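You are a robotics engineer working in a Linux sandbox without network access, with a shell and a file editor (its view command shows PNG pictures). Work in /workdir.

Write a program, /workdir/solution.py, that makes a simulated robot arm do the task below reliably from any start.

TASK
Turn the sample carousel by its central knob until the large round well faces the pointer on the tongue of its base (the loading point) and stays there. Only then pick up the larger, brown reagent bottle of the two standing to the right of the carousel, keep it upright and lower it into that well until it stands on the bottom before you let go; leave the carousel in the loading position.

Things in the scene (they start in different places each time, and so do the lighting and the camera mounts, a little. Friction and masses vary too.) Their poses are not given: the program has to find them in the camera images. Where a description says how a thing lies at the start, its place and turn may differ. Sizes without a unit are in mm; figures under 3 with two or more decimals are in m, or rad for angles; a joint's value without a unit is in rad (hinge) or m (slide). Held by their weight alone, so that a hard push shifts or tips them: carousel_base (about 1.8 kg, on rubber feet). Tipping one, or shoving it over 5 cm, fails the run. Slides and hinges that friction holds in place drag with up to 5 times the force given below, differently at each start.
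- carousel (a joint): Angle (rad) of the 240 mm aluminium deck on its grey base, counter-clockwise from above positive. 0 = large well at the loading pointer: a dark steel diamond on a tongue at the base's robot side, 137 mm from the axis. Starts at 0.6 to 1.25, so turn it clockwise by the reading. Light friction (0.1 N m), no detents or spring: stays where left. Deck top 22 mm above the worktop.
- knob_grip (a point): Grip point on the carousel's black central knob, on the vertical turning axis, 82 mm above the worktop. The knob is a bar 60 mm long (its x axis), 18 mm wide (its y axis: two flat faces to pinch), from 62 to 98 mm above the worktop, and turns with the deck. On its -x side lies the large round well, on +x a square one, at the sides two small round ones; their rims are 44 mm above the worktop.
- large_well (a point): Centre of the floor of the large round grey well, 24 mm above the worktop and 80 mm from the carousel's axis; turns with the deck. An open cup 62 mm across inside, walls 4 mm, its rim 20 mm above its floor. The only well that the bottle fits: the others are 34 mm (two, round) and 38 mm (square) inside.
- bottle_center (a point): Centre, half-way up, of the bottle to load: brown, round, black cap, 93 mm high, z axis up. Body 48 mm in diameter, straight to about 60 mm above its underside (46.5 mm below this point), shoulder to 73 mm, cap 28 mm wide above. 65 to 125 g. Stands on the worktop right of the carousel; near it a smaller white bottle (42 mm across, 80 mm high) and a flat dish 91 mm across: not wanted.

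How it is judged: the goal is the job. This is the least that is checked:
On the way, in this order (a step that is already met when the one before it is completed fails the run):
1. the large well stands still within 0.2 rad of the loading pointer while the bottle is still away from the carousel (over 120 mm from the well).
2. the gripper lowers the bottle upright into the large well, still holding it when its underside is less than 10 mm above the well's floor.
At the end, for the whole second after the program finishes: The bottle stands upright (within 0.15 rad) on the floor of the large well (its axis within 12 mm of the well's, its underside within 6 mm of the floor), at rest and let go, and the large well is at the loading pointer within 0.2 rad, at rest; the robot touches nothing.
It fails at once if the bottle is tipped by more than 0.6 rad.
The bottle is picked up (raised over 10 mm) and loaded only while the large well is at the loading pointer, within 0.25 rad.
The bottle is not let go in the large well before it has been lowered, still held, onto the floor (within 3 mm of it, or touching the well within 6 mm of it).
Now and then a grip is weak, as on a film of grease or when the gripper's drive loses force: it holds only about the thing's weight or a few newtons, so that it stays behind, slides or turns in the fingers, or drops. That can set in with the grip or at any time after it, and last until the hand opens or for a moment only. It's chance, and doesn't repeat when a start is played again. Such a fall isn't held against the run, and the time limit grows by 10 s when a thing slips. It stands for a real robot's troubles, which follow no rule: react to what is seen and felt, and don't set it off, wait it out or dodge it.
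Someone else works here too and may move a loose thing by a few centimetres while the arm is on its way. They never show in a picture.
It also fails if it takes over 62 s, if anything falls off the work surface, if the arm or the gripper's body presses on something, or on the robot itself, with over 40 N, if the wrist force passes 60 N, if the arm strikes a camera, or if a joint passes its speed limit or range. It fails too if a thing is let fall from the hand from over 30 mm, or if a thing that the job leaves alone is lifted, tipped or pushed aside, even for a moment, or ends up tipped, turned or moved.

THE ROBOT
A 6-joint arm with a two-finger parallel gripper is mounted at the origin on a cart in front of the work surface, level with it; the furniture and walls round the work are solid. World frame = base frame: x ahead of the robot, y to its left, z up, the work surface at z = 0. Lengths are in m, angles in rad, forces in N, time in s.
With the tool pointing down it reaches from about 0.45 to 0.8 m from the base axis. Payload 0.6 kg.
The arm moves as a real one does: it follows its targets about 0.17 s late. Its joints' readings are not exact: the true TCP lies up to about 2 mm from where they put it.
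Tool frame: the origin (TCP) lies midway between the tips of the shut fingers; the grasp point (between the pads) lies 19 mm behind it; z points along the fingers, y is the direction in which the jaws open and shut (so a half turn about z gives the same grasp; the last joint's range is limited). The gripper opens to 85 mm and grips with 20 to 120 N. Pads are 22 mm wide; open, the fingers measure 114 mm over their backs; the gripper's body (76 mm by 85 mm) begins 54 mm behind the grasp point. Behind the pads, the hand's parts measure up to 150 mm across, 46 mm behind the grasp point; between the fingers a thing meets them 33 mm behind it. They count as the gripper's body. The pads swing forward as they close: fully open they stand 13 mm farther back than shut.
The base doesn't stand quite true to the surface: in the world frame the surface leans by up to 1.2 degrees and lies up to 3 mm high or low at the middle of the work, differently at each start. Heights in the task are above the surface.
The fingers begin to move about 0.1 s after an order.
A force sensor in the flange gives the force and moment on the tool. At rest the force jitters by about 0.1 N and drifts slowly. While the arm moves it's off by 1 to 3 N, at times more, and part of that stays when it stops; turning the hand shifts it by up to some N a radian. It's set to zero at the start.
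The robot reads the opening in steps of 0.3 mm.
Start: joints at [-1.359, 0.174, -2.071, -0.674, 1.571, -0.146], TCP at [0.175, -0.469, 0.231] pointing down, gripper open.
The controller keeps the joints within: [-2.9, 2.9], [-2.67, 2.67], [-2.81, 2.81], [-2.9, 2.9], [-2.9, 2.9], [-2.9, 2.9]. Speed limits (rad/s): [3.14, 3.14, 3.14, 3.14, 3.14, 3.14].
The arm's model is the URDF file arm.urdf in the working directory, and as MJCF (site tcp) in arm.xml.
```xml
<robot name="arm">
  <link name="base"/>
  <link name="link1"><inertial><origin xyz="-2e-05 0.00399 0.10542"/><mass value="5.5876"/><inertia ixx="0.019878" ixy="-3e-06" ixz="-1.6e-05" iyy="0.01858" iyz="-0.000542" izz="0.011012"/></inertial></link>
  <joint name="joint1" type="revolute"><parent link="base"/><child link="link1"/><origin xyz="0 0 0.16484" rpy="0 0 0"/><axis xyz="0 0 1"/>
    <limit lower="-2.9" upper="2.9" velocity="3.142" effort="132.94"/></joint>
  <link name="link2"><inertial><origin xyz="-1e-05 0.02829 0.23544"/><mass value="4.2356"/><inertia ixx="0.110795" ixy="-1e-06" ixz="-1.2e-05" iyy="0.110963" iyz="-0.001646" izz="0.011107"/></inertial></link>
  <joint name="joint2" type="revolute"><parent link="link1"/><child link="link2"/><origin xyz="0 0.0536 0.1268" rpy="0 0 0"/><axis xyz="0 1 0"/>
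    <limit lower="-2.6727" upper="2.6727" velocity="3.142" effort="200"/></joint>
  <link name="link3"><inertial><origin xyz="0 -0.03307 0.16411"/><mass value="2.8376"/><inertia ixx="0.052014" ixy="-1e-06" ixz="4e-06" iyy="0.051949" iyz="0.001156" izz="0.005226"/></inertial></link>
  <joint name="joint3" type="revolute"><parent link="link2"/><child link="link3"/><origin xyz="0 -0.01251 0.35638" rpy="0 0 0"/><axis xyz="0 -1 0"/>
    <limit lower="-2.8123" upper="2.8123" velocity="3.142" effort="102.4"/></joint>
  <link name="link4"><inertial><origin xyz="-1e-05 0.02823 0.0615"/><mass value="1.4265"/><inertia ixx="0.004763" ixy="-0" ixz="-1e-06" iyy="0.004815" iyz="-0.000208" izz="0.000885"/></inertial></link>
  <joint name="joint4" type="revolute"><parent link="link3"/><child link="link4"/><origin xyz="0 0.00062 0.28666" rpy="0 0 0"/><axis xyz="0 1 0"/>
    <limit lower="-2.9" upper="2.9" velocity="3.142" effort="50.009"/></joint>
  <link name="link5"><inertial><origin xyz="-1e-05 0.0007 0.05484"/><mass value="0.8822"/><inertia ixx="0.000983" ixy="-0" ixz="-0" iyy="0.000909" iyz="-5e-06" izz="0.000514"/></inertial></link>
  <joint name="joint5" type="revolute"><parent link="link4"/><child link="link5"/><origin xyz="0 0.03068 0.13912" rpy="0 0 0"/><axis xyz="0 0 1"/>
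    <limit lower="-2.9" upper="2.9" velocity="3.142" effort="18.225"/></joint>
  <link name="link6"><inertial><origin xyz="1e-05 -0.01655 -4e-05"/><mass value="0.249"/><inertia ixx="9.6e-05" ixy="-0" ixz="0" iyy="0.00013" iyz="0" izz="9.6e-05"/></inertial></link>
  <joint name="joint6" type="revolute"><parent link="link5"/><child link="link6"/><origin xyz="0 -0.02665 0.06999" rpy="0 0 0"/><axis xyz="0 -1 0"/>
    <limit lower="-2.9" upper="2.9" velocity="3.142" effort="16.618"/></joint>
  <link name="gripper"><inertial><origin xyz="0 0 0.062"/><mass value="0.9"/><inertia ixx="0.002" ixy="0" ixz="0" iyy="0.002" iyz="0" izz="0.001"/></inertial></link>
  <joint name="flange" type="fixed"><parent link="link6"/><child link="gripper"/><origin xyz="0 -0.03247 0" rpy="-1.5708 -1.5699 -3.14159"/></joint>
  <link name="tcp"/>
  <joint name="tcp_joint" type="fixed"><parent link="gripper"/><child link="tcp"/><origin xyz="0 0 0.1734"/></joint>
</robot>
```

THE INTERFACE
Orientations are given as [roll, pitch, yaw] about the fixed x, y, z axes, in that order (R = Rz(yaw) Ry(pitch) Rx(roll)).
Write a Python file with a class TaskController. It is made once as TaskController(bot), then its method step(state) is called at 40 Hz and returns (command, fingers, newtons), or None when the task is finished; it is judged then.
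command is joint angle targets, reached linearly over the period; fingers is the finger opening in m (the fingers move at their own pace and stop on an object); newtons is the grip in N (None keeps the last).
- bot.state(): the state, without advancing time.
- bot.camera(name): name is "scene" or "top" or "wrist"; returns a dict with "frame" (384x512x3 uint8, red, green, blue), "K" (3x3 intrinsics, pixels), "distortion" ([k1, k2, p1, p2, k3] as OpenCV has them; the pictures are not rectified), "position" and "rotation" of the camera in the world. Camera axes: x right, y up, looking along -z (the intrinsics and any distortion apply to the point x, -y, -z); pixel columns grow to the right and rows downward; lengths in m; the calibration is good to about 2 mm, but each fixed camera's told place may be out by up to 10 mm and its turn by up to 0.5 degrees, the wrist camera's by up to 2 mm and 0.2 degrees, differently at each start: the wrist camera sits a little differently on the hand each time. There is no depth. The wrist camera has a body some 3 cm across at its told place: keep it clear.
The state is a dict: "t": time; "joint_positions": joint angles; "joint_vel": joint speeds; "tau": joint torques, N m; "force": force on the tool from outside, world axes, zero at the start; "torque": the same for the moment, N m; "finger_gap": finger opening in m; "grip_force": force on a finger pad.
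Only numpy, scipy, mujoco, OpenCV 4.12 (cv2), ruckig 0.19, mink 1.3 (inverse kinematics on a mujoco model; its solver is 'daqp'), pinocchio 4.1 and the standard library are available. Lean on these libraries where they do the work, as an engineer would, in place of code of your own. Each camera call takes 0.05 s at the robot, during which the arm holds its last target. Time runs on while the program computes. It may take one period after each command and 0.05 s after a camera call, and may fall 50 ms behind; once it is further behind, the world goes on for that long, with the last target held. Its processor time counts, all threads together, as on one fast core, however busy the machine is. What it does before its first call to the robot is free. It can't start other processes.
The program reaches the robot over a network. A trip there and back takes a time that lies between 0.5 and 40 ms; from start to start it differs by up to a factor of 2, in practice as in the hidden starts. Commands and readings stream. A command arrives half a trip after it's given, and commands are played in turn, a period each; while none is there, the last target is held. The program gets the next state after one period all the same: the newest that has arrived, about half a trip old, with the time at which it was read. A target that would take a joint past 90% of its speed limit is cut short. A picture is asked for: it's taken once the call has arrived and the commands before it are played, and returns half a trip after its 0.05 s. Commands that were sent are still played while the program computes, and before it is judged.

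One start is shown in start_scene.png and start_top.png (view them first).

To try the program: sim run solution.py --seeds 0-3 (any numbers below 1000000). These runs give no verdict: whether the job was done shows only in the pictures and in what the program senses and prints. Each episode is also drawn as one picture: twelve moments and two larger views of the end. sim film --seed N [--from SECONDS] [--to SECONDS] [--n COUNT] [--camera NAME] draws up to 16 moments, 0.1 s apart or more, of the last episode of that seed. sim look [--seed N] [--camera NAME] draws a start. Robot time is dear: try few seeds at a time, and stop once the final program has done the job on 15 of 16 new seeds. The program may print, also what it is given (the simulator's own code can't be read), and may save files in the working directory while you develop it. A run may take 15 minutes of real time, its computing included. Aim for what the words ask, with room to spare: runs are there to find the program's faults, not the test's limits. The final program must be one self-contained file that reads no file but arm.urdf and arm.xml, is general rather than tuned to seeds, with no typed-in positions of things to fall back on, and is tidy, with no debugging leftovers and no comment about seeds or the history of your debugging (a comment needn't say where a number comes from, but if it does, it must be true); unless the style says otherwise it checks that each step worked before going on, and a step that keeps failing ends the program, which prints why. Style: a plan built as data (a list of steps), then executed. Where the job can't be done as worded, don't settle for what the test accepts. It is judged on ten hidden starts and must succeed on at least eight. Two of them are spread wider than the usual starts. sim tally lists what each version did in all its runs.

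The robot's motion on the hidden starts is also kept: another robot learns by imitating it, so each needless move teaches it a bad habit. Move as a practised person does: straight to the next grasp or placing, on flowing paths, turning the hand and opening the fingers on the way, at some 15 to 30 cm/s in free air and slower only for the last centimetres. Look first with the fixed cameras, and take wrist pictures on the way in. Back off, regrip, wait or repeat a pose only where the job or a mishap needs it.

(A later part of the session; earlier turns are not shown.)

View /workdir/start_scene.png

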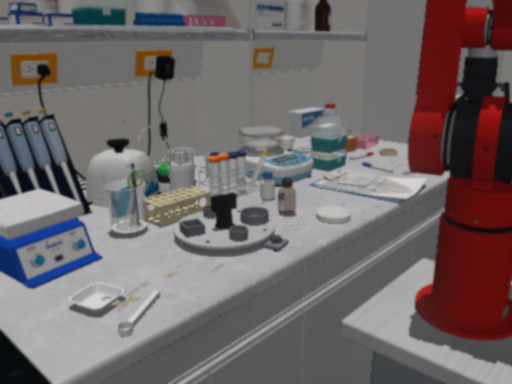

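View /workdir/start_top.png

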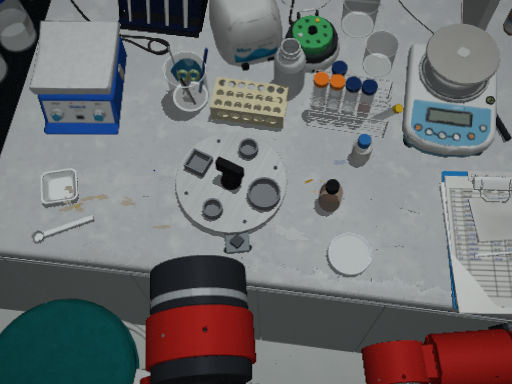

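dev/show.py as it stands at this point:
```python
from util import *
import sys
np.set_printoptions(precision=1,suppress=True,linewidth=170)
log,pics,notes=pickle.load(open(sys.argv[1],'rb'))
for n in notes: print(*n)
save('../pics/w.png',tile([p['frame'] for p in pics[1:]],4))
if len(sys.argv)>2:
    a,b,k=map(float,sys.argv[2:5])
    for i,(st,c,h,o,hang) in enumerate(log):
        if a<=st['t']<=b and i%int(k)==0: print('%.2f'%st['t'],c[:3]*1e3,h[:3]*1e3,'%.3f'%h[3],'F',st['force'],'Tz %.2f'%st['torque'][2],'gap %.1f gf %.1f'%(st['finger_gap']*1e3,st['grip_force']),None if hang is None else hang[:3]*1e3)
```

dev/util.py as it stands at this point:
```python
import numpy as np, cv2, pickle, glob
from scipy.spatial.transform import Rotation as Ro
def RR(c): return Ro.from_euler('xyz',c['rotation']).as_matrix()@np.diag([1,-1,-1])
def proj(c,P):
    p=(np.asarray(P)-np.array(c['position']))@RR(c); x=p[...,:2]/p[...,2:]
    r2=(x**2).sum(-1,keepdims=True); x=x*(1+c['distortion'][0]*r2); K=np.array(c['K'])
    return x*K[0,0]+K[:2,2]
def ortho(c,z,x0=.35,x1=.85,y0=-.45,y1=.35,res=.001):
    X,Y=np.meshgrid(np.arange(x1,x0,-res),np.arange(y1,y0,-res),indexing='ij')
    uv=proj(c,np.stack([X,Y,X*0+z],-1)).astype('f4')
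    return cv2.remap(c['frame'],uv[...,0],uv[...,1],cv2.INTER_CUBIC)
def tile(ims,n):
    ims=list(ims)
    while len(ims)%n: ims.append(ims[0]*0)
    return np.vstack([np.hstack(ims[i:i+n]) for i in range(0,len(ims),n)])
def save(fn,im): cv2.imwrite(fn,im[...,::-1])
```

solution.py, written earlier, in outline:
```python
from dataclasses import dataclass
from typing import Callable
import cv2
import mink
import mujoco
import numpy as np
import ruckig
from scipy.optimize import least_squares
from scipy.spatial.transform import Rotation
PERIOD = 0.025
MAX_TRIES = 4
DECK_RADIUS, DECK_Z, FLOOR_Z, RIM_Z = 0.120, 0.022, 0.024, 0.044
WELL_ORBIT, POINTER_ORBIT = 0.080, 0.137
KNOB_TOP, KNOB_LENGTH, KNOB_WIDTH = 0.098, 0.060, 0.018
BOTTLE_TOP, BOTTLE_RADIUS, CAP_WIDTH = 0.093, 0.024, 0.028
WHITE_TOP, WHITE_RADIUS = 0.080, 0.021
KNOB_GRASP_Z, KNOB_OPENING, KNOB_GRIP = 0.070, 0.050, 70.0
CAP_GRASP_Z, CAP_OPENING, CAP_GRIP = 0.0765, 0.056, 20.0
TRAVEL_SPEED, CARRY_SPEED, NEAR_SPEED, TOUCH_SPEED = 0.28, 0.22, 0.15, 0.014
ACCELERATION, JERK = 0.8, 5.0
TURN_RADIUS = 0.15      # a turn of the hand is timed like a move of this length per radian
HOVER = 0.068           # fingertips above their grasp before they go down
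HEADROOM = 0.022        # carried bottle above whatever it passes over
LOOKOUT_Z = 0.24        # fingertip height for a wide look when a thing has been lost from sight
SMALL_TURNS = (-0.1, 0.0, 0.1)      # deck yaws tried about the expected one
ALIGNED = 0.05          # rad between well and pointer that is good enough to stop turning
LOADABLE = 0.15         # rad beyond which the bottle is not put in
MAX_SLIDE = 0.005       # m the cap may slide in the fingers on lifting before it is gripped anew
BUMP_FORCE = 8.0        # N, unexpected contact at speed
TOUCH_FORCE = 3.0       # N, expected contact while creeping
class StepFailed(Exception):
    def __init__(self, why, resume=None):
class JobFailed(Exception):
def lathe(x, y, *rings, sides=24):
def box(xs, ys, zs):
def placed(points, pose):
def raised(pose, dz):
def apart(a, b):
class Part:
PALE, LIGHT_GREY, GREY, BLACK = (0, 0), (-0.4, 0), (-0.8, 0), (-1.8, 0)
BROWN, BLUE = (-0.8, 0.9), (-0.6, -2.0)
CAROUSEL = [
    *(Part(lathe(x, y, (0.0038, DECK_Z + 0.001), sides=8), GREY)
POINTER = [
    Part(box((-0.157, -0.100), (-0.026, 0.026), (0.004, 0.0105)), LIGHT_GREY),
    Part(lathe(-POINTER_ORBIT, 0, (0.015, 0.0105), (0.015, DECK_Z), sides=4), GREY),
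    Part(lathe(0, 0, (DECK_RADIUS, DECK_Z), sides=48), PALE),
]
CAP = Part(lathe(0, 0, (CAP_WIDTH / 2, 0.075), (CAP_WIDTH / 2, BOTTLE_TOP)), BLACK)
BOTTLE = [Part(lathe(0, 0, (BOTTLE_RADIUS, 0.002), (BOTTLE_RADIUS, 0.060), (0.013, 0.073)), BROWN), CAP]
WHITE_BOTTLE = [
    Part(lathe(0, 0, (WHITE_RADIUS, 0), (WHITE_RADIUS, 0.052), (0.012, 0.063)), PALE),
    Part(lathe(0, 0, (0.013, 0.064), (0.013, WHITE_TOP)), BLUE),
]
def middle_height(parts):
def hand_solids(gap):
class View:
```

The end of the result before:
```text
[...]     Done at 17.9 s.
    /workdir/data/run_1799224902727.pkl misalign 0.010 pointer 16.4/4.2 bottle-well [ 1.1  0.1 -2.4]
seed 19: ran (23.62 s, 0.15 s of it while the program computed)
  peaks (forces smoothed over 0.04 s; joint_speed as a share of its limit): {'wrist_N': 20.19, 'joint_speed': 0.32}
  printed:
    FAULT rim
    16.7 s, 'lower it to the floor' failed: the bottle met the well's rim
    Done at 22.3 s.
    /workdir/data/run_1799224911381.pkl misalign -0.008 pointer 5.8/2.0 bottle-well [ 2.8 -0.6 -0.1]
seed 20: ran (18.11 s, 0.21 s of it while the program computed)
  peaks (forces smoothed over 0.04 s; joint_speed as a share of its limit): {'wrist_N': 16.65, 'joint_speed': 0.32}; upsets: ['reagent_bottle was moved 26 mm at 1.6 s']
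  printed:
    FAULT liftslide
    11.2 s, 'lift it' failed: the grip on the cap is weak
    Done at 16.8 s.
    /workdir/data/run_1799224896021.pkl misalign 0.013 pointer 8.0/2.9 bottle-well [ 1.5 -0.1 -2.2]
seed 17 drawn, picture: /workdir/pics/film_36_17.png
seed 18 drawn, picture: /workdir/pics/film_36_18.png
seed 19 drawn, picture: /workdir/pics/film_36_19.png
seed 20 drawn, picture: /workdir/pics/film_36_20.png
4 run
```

```bash
cd /workdir/dev; python show.py ../data/run_1799224896072.pkl 9.2 12.2 2 | tail -n +12; python show.py ../data/run_1799224911381.pkl 12 17 5 | tail -n +22;  python - <<'E'
from util import *
o=[]
p=pickle.load(open('../data/run_1799224896072.pkl','rb'))[1]; o+=[p[i]['frame'] for i in range(8,12)]
p=pickle.load(open('../data/run_1799224911381.pkl','rb'))[1]; o+=[p[i]['frame'] for i in (1,2,3,11)]
import sys; sys.path.insert(0,'..')
import os; os.chdir('..')
from solution import *
for f in sorted(glob.glob('data/cap*'))[-4:]:
    d=pickle.load(open(f,'rb')); v=View(d['top']); a=Arm(); a.reading.update(d['state']['joint_positions'])
    T=a.reading.get_transform_frame_to_world('link2','body')
    c=lathe(0,0,(.075,-.1),(.075,.15))[:,[0,2,1]]@T.rotation().as_matrix().T+T.translation()
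    im=v.frame.copy(); cv2.polylines(im,[cv2.convexHull(v.project(c).astype('i4'))],True,(0,255,0)); o.append(im)
save('pics/a.png',tile(o,4))
E
```

View /workdir/pics/a.png

```text
5.93 220 5 STEP reach for the bottle
8.1 304 6 track bot True [466.629, -331.553, -2.79, 0.131] hand [477.2, -198.4, 148.9, -0.1]
8.68 325 7 track bot True [466.203, -332.507, -4.839, 0.159] hand [463.7, -321.0, 143.3, -0.1]
9.37 350 8 track bot True [466.147, -332.551, -5.595, 0.167] hand [466.1, -331.9, 75.4, -0.1]
9.45 351 8 STEP grip the bottle
9.78 364 8 STEP lift it
11.8 440 10 STEP reach for the bottle
12.12 453 11 track bot True [465.867, -333.553, -6.495, -0.002] hand [466.7, -332.8, 73.7, -0.1]
12.21 454 11 STEP grip the bottle
12.53 467 11 STEP lift it
12.88 481 12 STEP carry it over the well
15.47 582 13 track car True [546.557, 154.652, 3.56, -0.087] hand [467.5, 117.4, 149.7, -0.1]
15.57 584 13 STEP lower it to the floor
16.32 614 14 STEP let go and withdraw
17.38 654 14 STEP check the result
17.48 655 15 track bot True [467.137, 159.147, 25.367, -0.074] hand [467.5, 161.6, 168.2, -0.1]
17.48 655 15 track car True [546.484, 154.574, 3.512, -0.087] hand [467.5, 161.6, 168.2, -0.1]
9.22 [ 466.2 -332.5   72.5] [ 466.7 -332.2   90.2] -0.093 F [-1.2 -1.  -1. ] Tz -0.04 gap 55.9 gf 0.0 None
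9.27 [ 466.2 -332.5   71.8] [ 466.4 -332.    84. ] -0.093 F [-1.1 -1.1 -0.9] Tz -0.03 gap 55.9 gf 0.0 None
9.32 [ 466.2 -332.5   71.7] [ 466.2 -331.9   79. ] -0.093 F [-0.7 -1.  -1. ] Tz -0.03 gap 55.9 gf 0.0 None
9.37 [ 466.2 -332.5   71.7] [ 466.1 -331.8   75.8] -0.093 F [-1.3 -0.8 -0.4] Tz -0.03 gap 55.9 gf 0.0 None
9.47 [ 466.2 -332.5   71.7] [ 466.5 -332.4   73.3] -0.093 F [-1.4 -1.1  0.3] Tz -0.04 gap 55.9 gf 0.0 None
9.53 [ 466.2 -332.5   71.7] [ 466.7 -332.6   73.1] -0.093 F [-1.3 -0.8  0.2] Tz -0.03 gap 55.9 gf 0.0 None
9.57 [ 466.2 -332.5   71.7] [ 466.7 -332.7   72.9] -0.093 F [-1.4 -0.6  0.2] Tz -0.03 gap 54.5 gf 0.0 None
9.62 [ 466.2 -332.5   71.7] [ 466.7 -332.8   72.7] -0.093 F [-1.5 -1.1 -0.6] Tz -0.04 gap 47.7 gf 0.0 None
9.68 [ 466.2 -332.5   71.7] [ 466.6 -332.7   72.5] -0.093 F [-1.7 -1.3 -0.2] Tz -0.03 gap 40.3 gf 0.0 None
9.72 [ 466.2 -332.5   71.7] [ 466.5 -332.7   72.3] -0.093 F [-1.8 -1.4 -0.4] Tz -0.03 gap 32.9 gf 0.0 None
9.78 [ 466.2 -332.5   71.7] [ 466.6 -332.7   72.3] -0.093 F [-1.2 -1.1  0.5] Tz -0.03 gap 26.6 gf 21.5 [ -0.5   0.  -77.9]
9.82 [ 466.2 -332.5   72. ] [ 466.6 -332.7   72.3] -0.093 F [-1.6 -0.6  1.4] Tz -0.03 gap 26.6 gf 21.6 [ -0.5   0.  -77.9]
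9.88 [ 466.2 -332.5   73.3] [ 466.6 -332.7   72.3] -0.093 F [-1.2 -0.9  1.2] Tz -0.03 gap 26.6 gf 21.5 [ -0.5   0.  -77.9]
9.93 [ 466.2 -332.5   76.1] [ 466.6 -332.7   72.3] -0.093 F [-1.2 -0.9  1. ] Tz -0.02 gap 26.6 gf 21.5 [ -0.5   0.  -77.9]
9.97 [ 466.2 -332.5   80.9] [ 466.6 -332.7   72.3] -0.093 F [-1.2 -1.3  0.7] Tz -0.04 gap 26.6 gf 21.5 [ -0.5   0.  -77.9]
10.03 [ 466.2 -332.5   87.2] [ 465.9 -332.2   72.4] -0.094 F [-1.9 -1.1 -0.3] Tz -0.04 gap 26.6 gf 20.7 [ -0.5   0.  -77.9]
10.07 [ 466.2 -332.5   94.2] [ 465.1 -331.6   73.7] -0.094 F [-1.3 -1.  -1.9] Tz -0.03 gap 27.2 gf 7.1 [ -0.5   0.  -79.5]
10.18 [ 466.2 -332.5  100.1] [ 465.6 -331.9   83.1] -0.094 F [-2.4 -0.8 -0.4] Tz -0.04 gap 26.3 gf 22.8 [ -0.5   0.  -79.5]
10.23 [ 466.2 -332.5  102.7] [ 466.  -332.4   87.5] -0.094 F [-0.9 -1.5 -0.3] Tz -0.03 gap 26.3 gf 22.8 [ -0.5   0.  -79.5]
10.28 [ 466.2 -332.5  103. ] [ 465.7 -332.2   91.3] -0.094 F [-1.4 -1.2 -1.2] Tz -0.02 gap 26.3 gf 22.8 [ -0.5   0.  -79.5]
10.33 [ 466.2 -332.5  103. ] [ 466.  -332.2   95.6] -0.094 F [-1.6 -0.8 -0.1] Tz -0.03 gap 26.3 gf 22.9 [ -0.5   0.  -79.5]
10.38 [ 466.2 -332.5  103. ] [ 466.6 -332.8   99.5] -0.094 F [-1.5 -1.8  0. ] Tz -0.03 gap 26.3 gf 22.9 [ -0.5   0.  -79.5]
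10.43 [ 466.2 -332.5  103. ] [ 466.7 -333.1  101.6] -0.094 F [-1.4 -1.5  0.1] Tz -0.01 gap 26.3 gf 22.9 [ -0.5   0.  -82. ]
10.55 [ 466.2 -332.5  102.6] [ 465.9 -332.3  102. ] -0.094 F [-1.1 -1.6 -1. ] Tz -0.01 gap 26.3 gf 22.8 [ -0.5   0.  -82. ]
10.60 [ 466.2 -332.5  101.3] [ 465.8 -332.3  102.1] -0.094 F [-1.3 -1.5 -0.8] Tz -0.01 gap 26.3 gf 22.8 [ -0.5   0.  -82. ]
10.65 [ 466.3 -332.5   98.7] [ 466.  -332.3  102.2] -0.094 F [-1.3 -1.5 -1. ] Tz -0.02 gap 26.3 gf 22.8 [ -0.5   0.  -82. ]
10.70 [ 466.4 -332.5   94.9] [ 466.  -332.3  102.2] -0.094 F [-1.4 -1.2 -0.7] Tz -0.02 gap 26.3 gf 22.8 [ -0.5   0.  -82. ]
10.75 [ 466.4 -332.6   90.8] [ 466.4 -332.7  101.9] -0.094 F [-1.4 -1.  -0.2] Tz -0.02 gap 26.3 gf 22.9 [ -0.5   0.  -82. ]
10.80 [ 466.5 -332.6   86.9] [ 466.9 -333.1  100.6] -0.094 F [-1.9 -0.8 -0.1] Tz -0.03 gap 26.3 gf 22.9 [ -0.5   0.  -82. ]
10.85 [ 466.6 -332.6   83.8] [ 467.1 -333.4   97.9] -0.094 F [-1.7 -1.6 -0.3] Tz -0.03 gap 26.3 gf 22.9 [ -0.5   0.  -82. ]
10.90 [ 466.6 -332.6   81.9] [ 467.  -333.3   94.2] -0.094 F [-1.6 -1.6 -0.2] Tz -0.02 gap 26.3 gf 22.9 [ -0.5   0.  -82. ]
10.95 [ 466.6 -332.6   80.8] [ 466.6 -332.9   90. ] -0.094 F [-1.8 -0.6 -0.3] Tz -0.02 gap 26.3 gf 22.8 [ -0.5   0.  -82. ]
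11.00 [ 466.6 -332.6   80. ] [ 466.2 -332.6   86.4] -0.094 F [-1.  -0.6 -1.2] Tz -0.03 gap 26.3 gf 22.8 [ -0.5   0.  -82. ]
11.05 [ 466.6 -332.6   79.3] [ 466.1 -332.5   83.8] -0.094 F [-1.4 -0.8 -0.9] Tz -0.02 gap 26.3 gf 22.8 [ -0.5   0.  -82. ]
11.10 [ 466.6 -332.6   78.6] [ 466.2 -332.6   82.2] -0.094 F [-0.8 -0.6 -0.6] Tz -0.03 gap 26.3 gf 22.8 [ -0.5   0.  -82. ]
11.15 [ 466.6 -332.6   77.9] [ 466.4 -332.8   81.2] -0.094 F [-1.1 -1.  -0.7] Tz -0.03 gap 26.3 gf 22.8 [ -0.5   0.  -82. ]
11.20 [ 466.6 -332.6   77.2] [ 466.6 -332.9   80.4] -0.094 F [-1.3 -0.9 -0.4] Tz -0.03 gap 26.3 gf 22.8 [ -0.5   0.  -82. ]
11.25 [ 466.6 -332.6   76.5] [ 466.6 -332.9   79.7] -0.094 F [-1.4 -1.  -0.2] Tz -0.04 gap 26.3 gf 22.8 [ -0.5   0.  -82. ]
11.30 [ 466.6 -332.6   75.8] [ 466.6 -332.9   78.9] -0.094 F [-0.8 -0.9 -0.6] Tz -0.02 gap 26.3 gf 22.8 [ -0.5   0.  -82. ]
11.35 [ 466.6 -332.6   75.1] [ 466.6 -332.9   78.1] -0.094 F [-1.4 -1.5 -0.7] Tz -0.03 gap 26.3 gf 22.8 [ -0.5   0.  -82. ]
11.40 [ 466.6 -332.6   74.4] [ 466.6 -332.9   77.4] -0.094 F [-1.8 -1.7 -0.9] Tz -0.02 gap 26.3 gf 22.8 [ -0.5   0.  -82. ]
11.45 [ 466.6 -332.6   73.7] [ 466.6 -332.8   76.7] -0.094 F [-1.2 -1.6 -0.6] Tz -0.03 gap 26.3 gf 22.8 [ -0.5   0.  -82. ]
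11.50 [ 466.6 -332.6   73. ] [ 466.7 -332.8   75.9] -0.094 F [-2.  -0.6  1.9] Tz -0.04 gap 26.3 gf 23.3 [ -0.5   0.  -82. ]
11.55 [ 466.6 -332.6   72.3] [ 467.2 -333.2   75.9] -0.094 F [-1.7 -1.   2.7] Tz -0.02 gap 26.3 gf 23.2 [ -0.5   0.  -82. ]
11.60 [ 466.6 -332.6   75.9] [ 467.6 -333.5   75.9] -0.093 F [-2.7 -0.   5.4] Tz -0.01 gap 26.3 gf 23.4 [ -0.5   0.  -82. ]
11.65 [ 466.6 -332.6   75.9] [ 467.8 -333.7   75.9] -0.093 F [-2.5 -0.6  7.4] Tz 0.00 gap 26.3 gf 23.6 [ -0.5   0.  -82. ]
11.70 [ 466.6 -332.6   75.9] [ 467.6 -333.6   75.7] -0.093 F [-1.  -1.6  1.6] Tz -0.04 gap 27.8 gf 0.1 [ -0.5   0.  -82. ]
11.75 [ 466.6 -332.6   75.9] [ 466.5 -332.6   74.3] -0.094 F [-1.6 -0.9 -0.3] Tz -0.00 gap 34.6 gf 0.0 [ -0.5   0.  -82. ]
11.80 [ 466.6 -332.6   75.9] [ 466.  -332.1   73.9] -0.094 F [-1.6 -1.5 -0.4] Tz -0.03 gap 42.0 gf 0.0 [ -0.5   0.  -82. ]
11.85 [ 466.6 -332.6   75.6] [ 466.3 -332.3   74.6] -0.094 F [-1.  -1.5  0.2] Tz -0.03 gap 49.7 gf 0.0 [ -0.5   0.  -82. ]
11.90 [ 466.5 -332.6   74.4] [ 466.5 -332.6   75.1] -0.094 F [-1.  -1.1  0.3] Tz -0.02 gap 55.6 gf 0.0 [ -0.5   0.  -82. ]
11.95 [ 466.3 -332.6   72.9] [ 466.4 -332.5   75.2] -0.094 F [-1.3 -1.   0. ] Tz -0.03 gap 55.9 gf 0.0 [ -0.5   0.  -82. ]
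12.00 [ 466.2 -332.6   71.6] [ 466.4 -332.4   75. ] -0.094 F [-1.4 -1.   0.3] Tz -0.02 gap 55.9 gf 0.0 [ -0.5   0.  -82. ]
12.05 [ 466.2 -332.6   71. ] [ 466.6 -332.6   75. ] -0.094 F [-0.8 -1.7  0.6] Tz -0.01 gap 55.9 gf 0.0 [ -0.5   0.  -82. ]
12.10 [ 466.1 -332.6   70.9] [ 466.9 -332.9   74.5] -0.094 F [-0.8 -1.6  0.7] Tz -0.03 gap 55.9 gf 0.0 [ -0.5   0.  -82. ]
16.96 642 13 STEP grip the bottle
17.28 655 13 STEP lift it
17.63 669 14 STEP carry it over the well
19.73 751 15 track car True [554.284, 163.402, 1.629, -0.314] hand [481.6, 145.8, 148.8, -0.3]
19.84 753 15 STEP lower it to the floor
21.24 809 15 STEP let go and withdraw
22.24 849 15 STEP check the result
22.32 850 16 track bot True [480.97, 187.697, 25.385, -0.023] hand [478.6, 188.1, 165.0, -0.3]
22.32 850 16 track car True [554.177, 163.272, 1.521, -0.318] hand [478.6, 188.1, 165.0, -0.3]
12.12 [478.7 179.9 144.7] [481.1 158.  147.7] -0.305 F [-0.8  1.6 -1.8] Tz -0.00 gap 26.6 gf 21.0 [ -0.5   0.2 -77. ]
12.24 [478.4 189.7 144.7] [480.1 172.8 146.9] -0.306 F [-0.2 -0.2 -1.8] Tz -0.00 gap 26.6 gf 21.0 [ -0.5   0.2 -77. ]
12.37 [478.4 196.2 143.1] [479.1 184.1 145.7] -0.307 F [-0.9  0.7 -2.6] Tz 0.00 gap 26.6 gf 21.0 [ -0.5   0.2 -77. ]
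12.49 [478.4 197.5 133.1] [478.9 192.3 144.2] -0.306 F [-0.4  0.3 -0.9] Tz 0.01 gap 26.6 gf 21.0 [ -0.5   0.2 -77. ]
12.62 [478.4 197.5 118.5] [479.5 196.2 137.6] -0.306 F [-0.2  0.9 -1.2] Tz -0.00 gap 26.6 gf 21.0 [ -0.5   0.2 -77. ]
12.74 [478.4 197.5 108.9] [479.2 197.  124.8] -0.307 F [-1.2 -0.2 -1.7] Tz 0.01 gap 26.6 gf 21.0 [ -0.5   0.2 -77. ]
12.97 [478.4 197.5 120.2] [482.6 198.4 120.1] -0.307 F [0.6 1.8 6.8] Tz -0.01 gap 26.6 gf 22.5 [ -0.5   0.2 -77. ]
13.10 [478.4 197.5 124.5] [480.4 197.7 120.3] -0.307 F [0.3 1.1 1.9] Tz -0.01 gap 26.6 gf 21.6 [ -0.5   0.2 -77. ]
13.22 [478.5 194.7 135.1] [477.1 196.8 120.7] -0.307 F [-0.3  0.9 -2.8] Tz -0.01 gap 26.6 gf 21.0 [ -0.5   0.2 -77. ]
13.35 [479.1 181.5 143.3] [477.3 195.8 129.6] -0.305 F [-1.1  1.8 -2. ] Tz 0.01 gap 26.6 gf 21.0 [ -0.5   0.2 -77. ]
13.47 [480.2 157.4 144.5] [479.7 186.8 140.2] -0.304 F [-0.4  1.8 -1.6] Tz 0.01 gap 26.6 gf 21.0 [ -0.5   0.2 -77. ]
13.60 [481.5 129.9 144.5] [480.7 167.  144.1] -0.305 F [-1.9  0.6 -2. ] Tz 0.01 gap 26.6 gf 21.0 [ -0.5   0.2 -77. ]
13.72 [482.8 103.2 144.5] [481.2 141.5 144.3] -0.306 F [-0.8  1.  -1.8] Tz 0.00 gap 26.6 gf 21.0 [ -0.5   0.2 -77. ]
13.85 [485.9  80.3 144.5] [482.7 115.1 144.6] -0.307 F [-0.2  0.6 -2. ] Tz -0.00 gap 26.6 gf 21.0 [ -0.5   0.2 -77. ]
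13.97 [494.2  59.6 144.5] [485.   90.9 144.6] -0.308 F [-1.1  0.6 -2.5] Tz -0.00 gap 26.6 gf 21.0 [ -0.5   0.2 -77. ]
14.10 [507.1  37.1 144.5] [490.9  69.3 145.1] -0.307 F [-1.5  1.3 -2.1] Tz 0.01 gap 26.6 gf 21.0 [ -0.5   0.2 -77. ]
14.22 [521.   13.4 144.5] [501.5  47.3 145.2] -0.307 F [-0.8  0.8 -1.9] Tz 0.00 gap 26.6 gf 21.0 [ -0.5   0.2 -77. ]
14.35 [534.9 -10.3 144.5] [514.5  24.2 145.1] -0.307 F [-0.9 -0.3 -1.6] Tz 0.00 gap 26.6 gf 21.0 [ -0.5   0.2 -77. ]
14.47 [548.9 -34.  144.5] [528.1   0.7 145. ] -0.307 F [-1.1  0.9 -1.2] Tz 0.01 gap 26.6 gf 21.0 [ -0.5   0.2 -77. ]
14.60 [562.8 -57.7 144.5] [541.8 -23.  144.7] -0.307 F [-0.9  1.5 -2. ] Tz -0.01 gap 26.6 gf 21.0 [ -0.5   0.2 -77. ]
14.72 [576.7 -81.5 144.5] [555.6 -46.6 144.5] -0.307 F [-1.6  1.  -1.9] Tz 0.01 gap 26.6 gf 21.0 [ -0.5   0.2 -77. ]
14.85 [ 590.6 -105.2  144.5] [569.4 -70.3 144.3] -0.307 F [-1.7  0.5 -1.6] Tz 0.01 gap 26.6 gf 21.0 [ -0.5   0.2 -77. ]
14.97 [ 604.4 -128.6  144.5] [583.1 -94.  144. ] -0.307 F [-0.5  1.5 -0.9] Tz -0.00 gap 26.6 gf 21.0 [ -0.5   0.2 -77. ]
15.10 [ 615.2 -147.   144.5] [ 596.8 -117.5  143.7] -0.307 F [ 0.5  0.7 -0.7] Tz 0.01 gap 26.6 gf 21.0 [ -0.5   0.2 -77. ]
15.22 [ 620.1 -155.2  143.7] [ 608.4 -138.   143.4] -0.308 F [-1.6  0.2 -1.1] Tz 0.01 gap 26.6 gf 21.0 [ -0.5   0.2 -77. ]
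15.35 [ 620.6 -156.2  135.3] [ 615.6 -150.7  142.9] -0.309 F [-0.5 -0.2 -1.8] Tz -0.00 gap 26.6 gf 21.0 [ -0.5   0.2 -77. ]
15.47 [ 620.6 -156.2  118.1] [ 619.1 -154.8  138.1] -0.307 F [-0.8  0.5 -1.3] Tz 0.00 gap 26.6 gf 21.0 [ -0.5   0.2 -77. ]
15.60 [ 620.6 -156.2   99.4] [ 620.7 -155.7  125.1] -0.306 F [ 0.2 -0.3 -1.2] Tz 0.01 gap 26.6 gf 21.0 [ -0.5   0.2 -77. ]
15.72 [ 620.6 -156.2   84.2] [ 620.5 -155.7  107. ] -0.306 F [-0.4  0.1 -1.4] Tz 0.01 gap 26.6 gf 21.0 [ -0.5   0.2 -77. ]
15.85 [ 620.6 -156.2   78.7] [ 619.9 -155.6   90.1] -0.306 F [-0.6  1.2 -1.2] Tz 0.00 gap 26.6 gf 21.0 [ -0.5   0.2 -77. ]
15.97 [ 620.6 -156.2   76.8] [ 620.  -155.7   81.2] -0.306 F [-0.7 -0.3 -2.3] Tz 0.02 gap 26.6 gf 21.0 [ -0.5   0.2 -77. ]
16.10 [ 620.6 -156.2   75.1] [ 621.  -156.3   78.8] -0.306 F [-0.4  0.8 -1.3] Tz 0.01 gap 26.6 gf 21.0 [ -0.5   0.2 -77. ]
16.23 [ 620.6 -156.2   73.3] [ 621.  -156.3   76.6] -0.306 F [-0.8  0.4 -1.4] Tz 0.01 gap 26.6 gf 21.0 [ -0.5   0.2 -77. ]
16.35 [ 620.6 -156.2   71.6] [ 620.9 -156.3   74.6] -0.306 F [-0.9  0.4 -1.7] Tz 0.00 gap 26.6 gf 21.0 [ -0.5   0.2 -77. ]
16.48 [ 620.6 -156.2   74.4] [ 622.  -156.8   74.4] -0.306 F [-1.8  0.9  3.1] Tz 0.01 gap 26.6 gf 21.3 [ -0.5   0.2 -77. ]
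16.60 [ 620.6 -156.2   74.4] [ 621.2 -156.5   73.3] -0.306 F [-0.1  0.6 -0.3] Tz -0.00 gap 32.6 gf 0.0 [ -0.5   0.2 -77. ]
16.73 [ 620.5 -156.2   74.1] [ 620.1 -156.    72.7] -0.306 F [-0.5  0.4 -0.3] Tz 0.00 gap 51.2 gf 0.0 [ -0.5   0.2 -77. ]
16.85 [ 620.2 -156.1   73.4] [ 620.3 -156.1   73.6] -0.306 F [-1.   0.2 -0.6] Tz 0.01 gap 55.9 gf 0.0 [ -0.5   0.2 -77. ]
```

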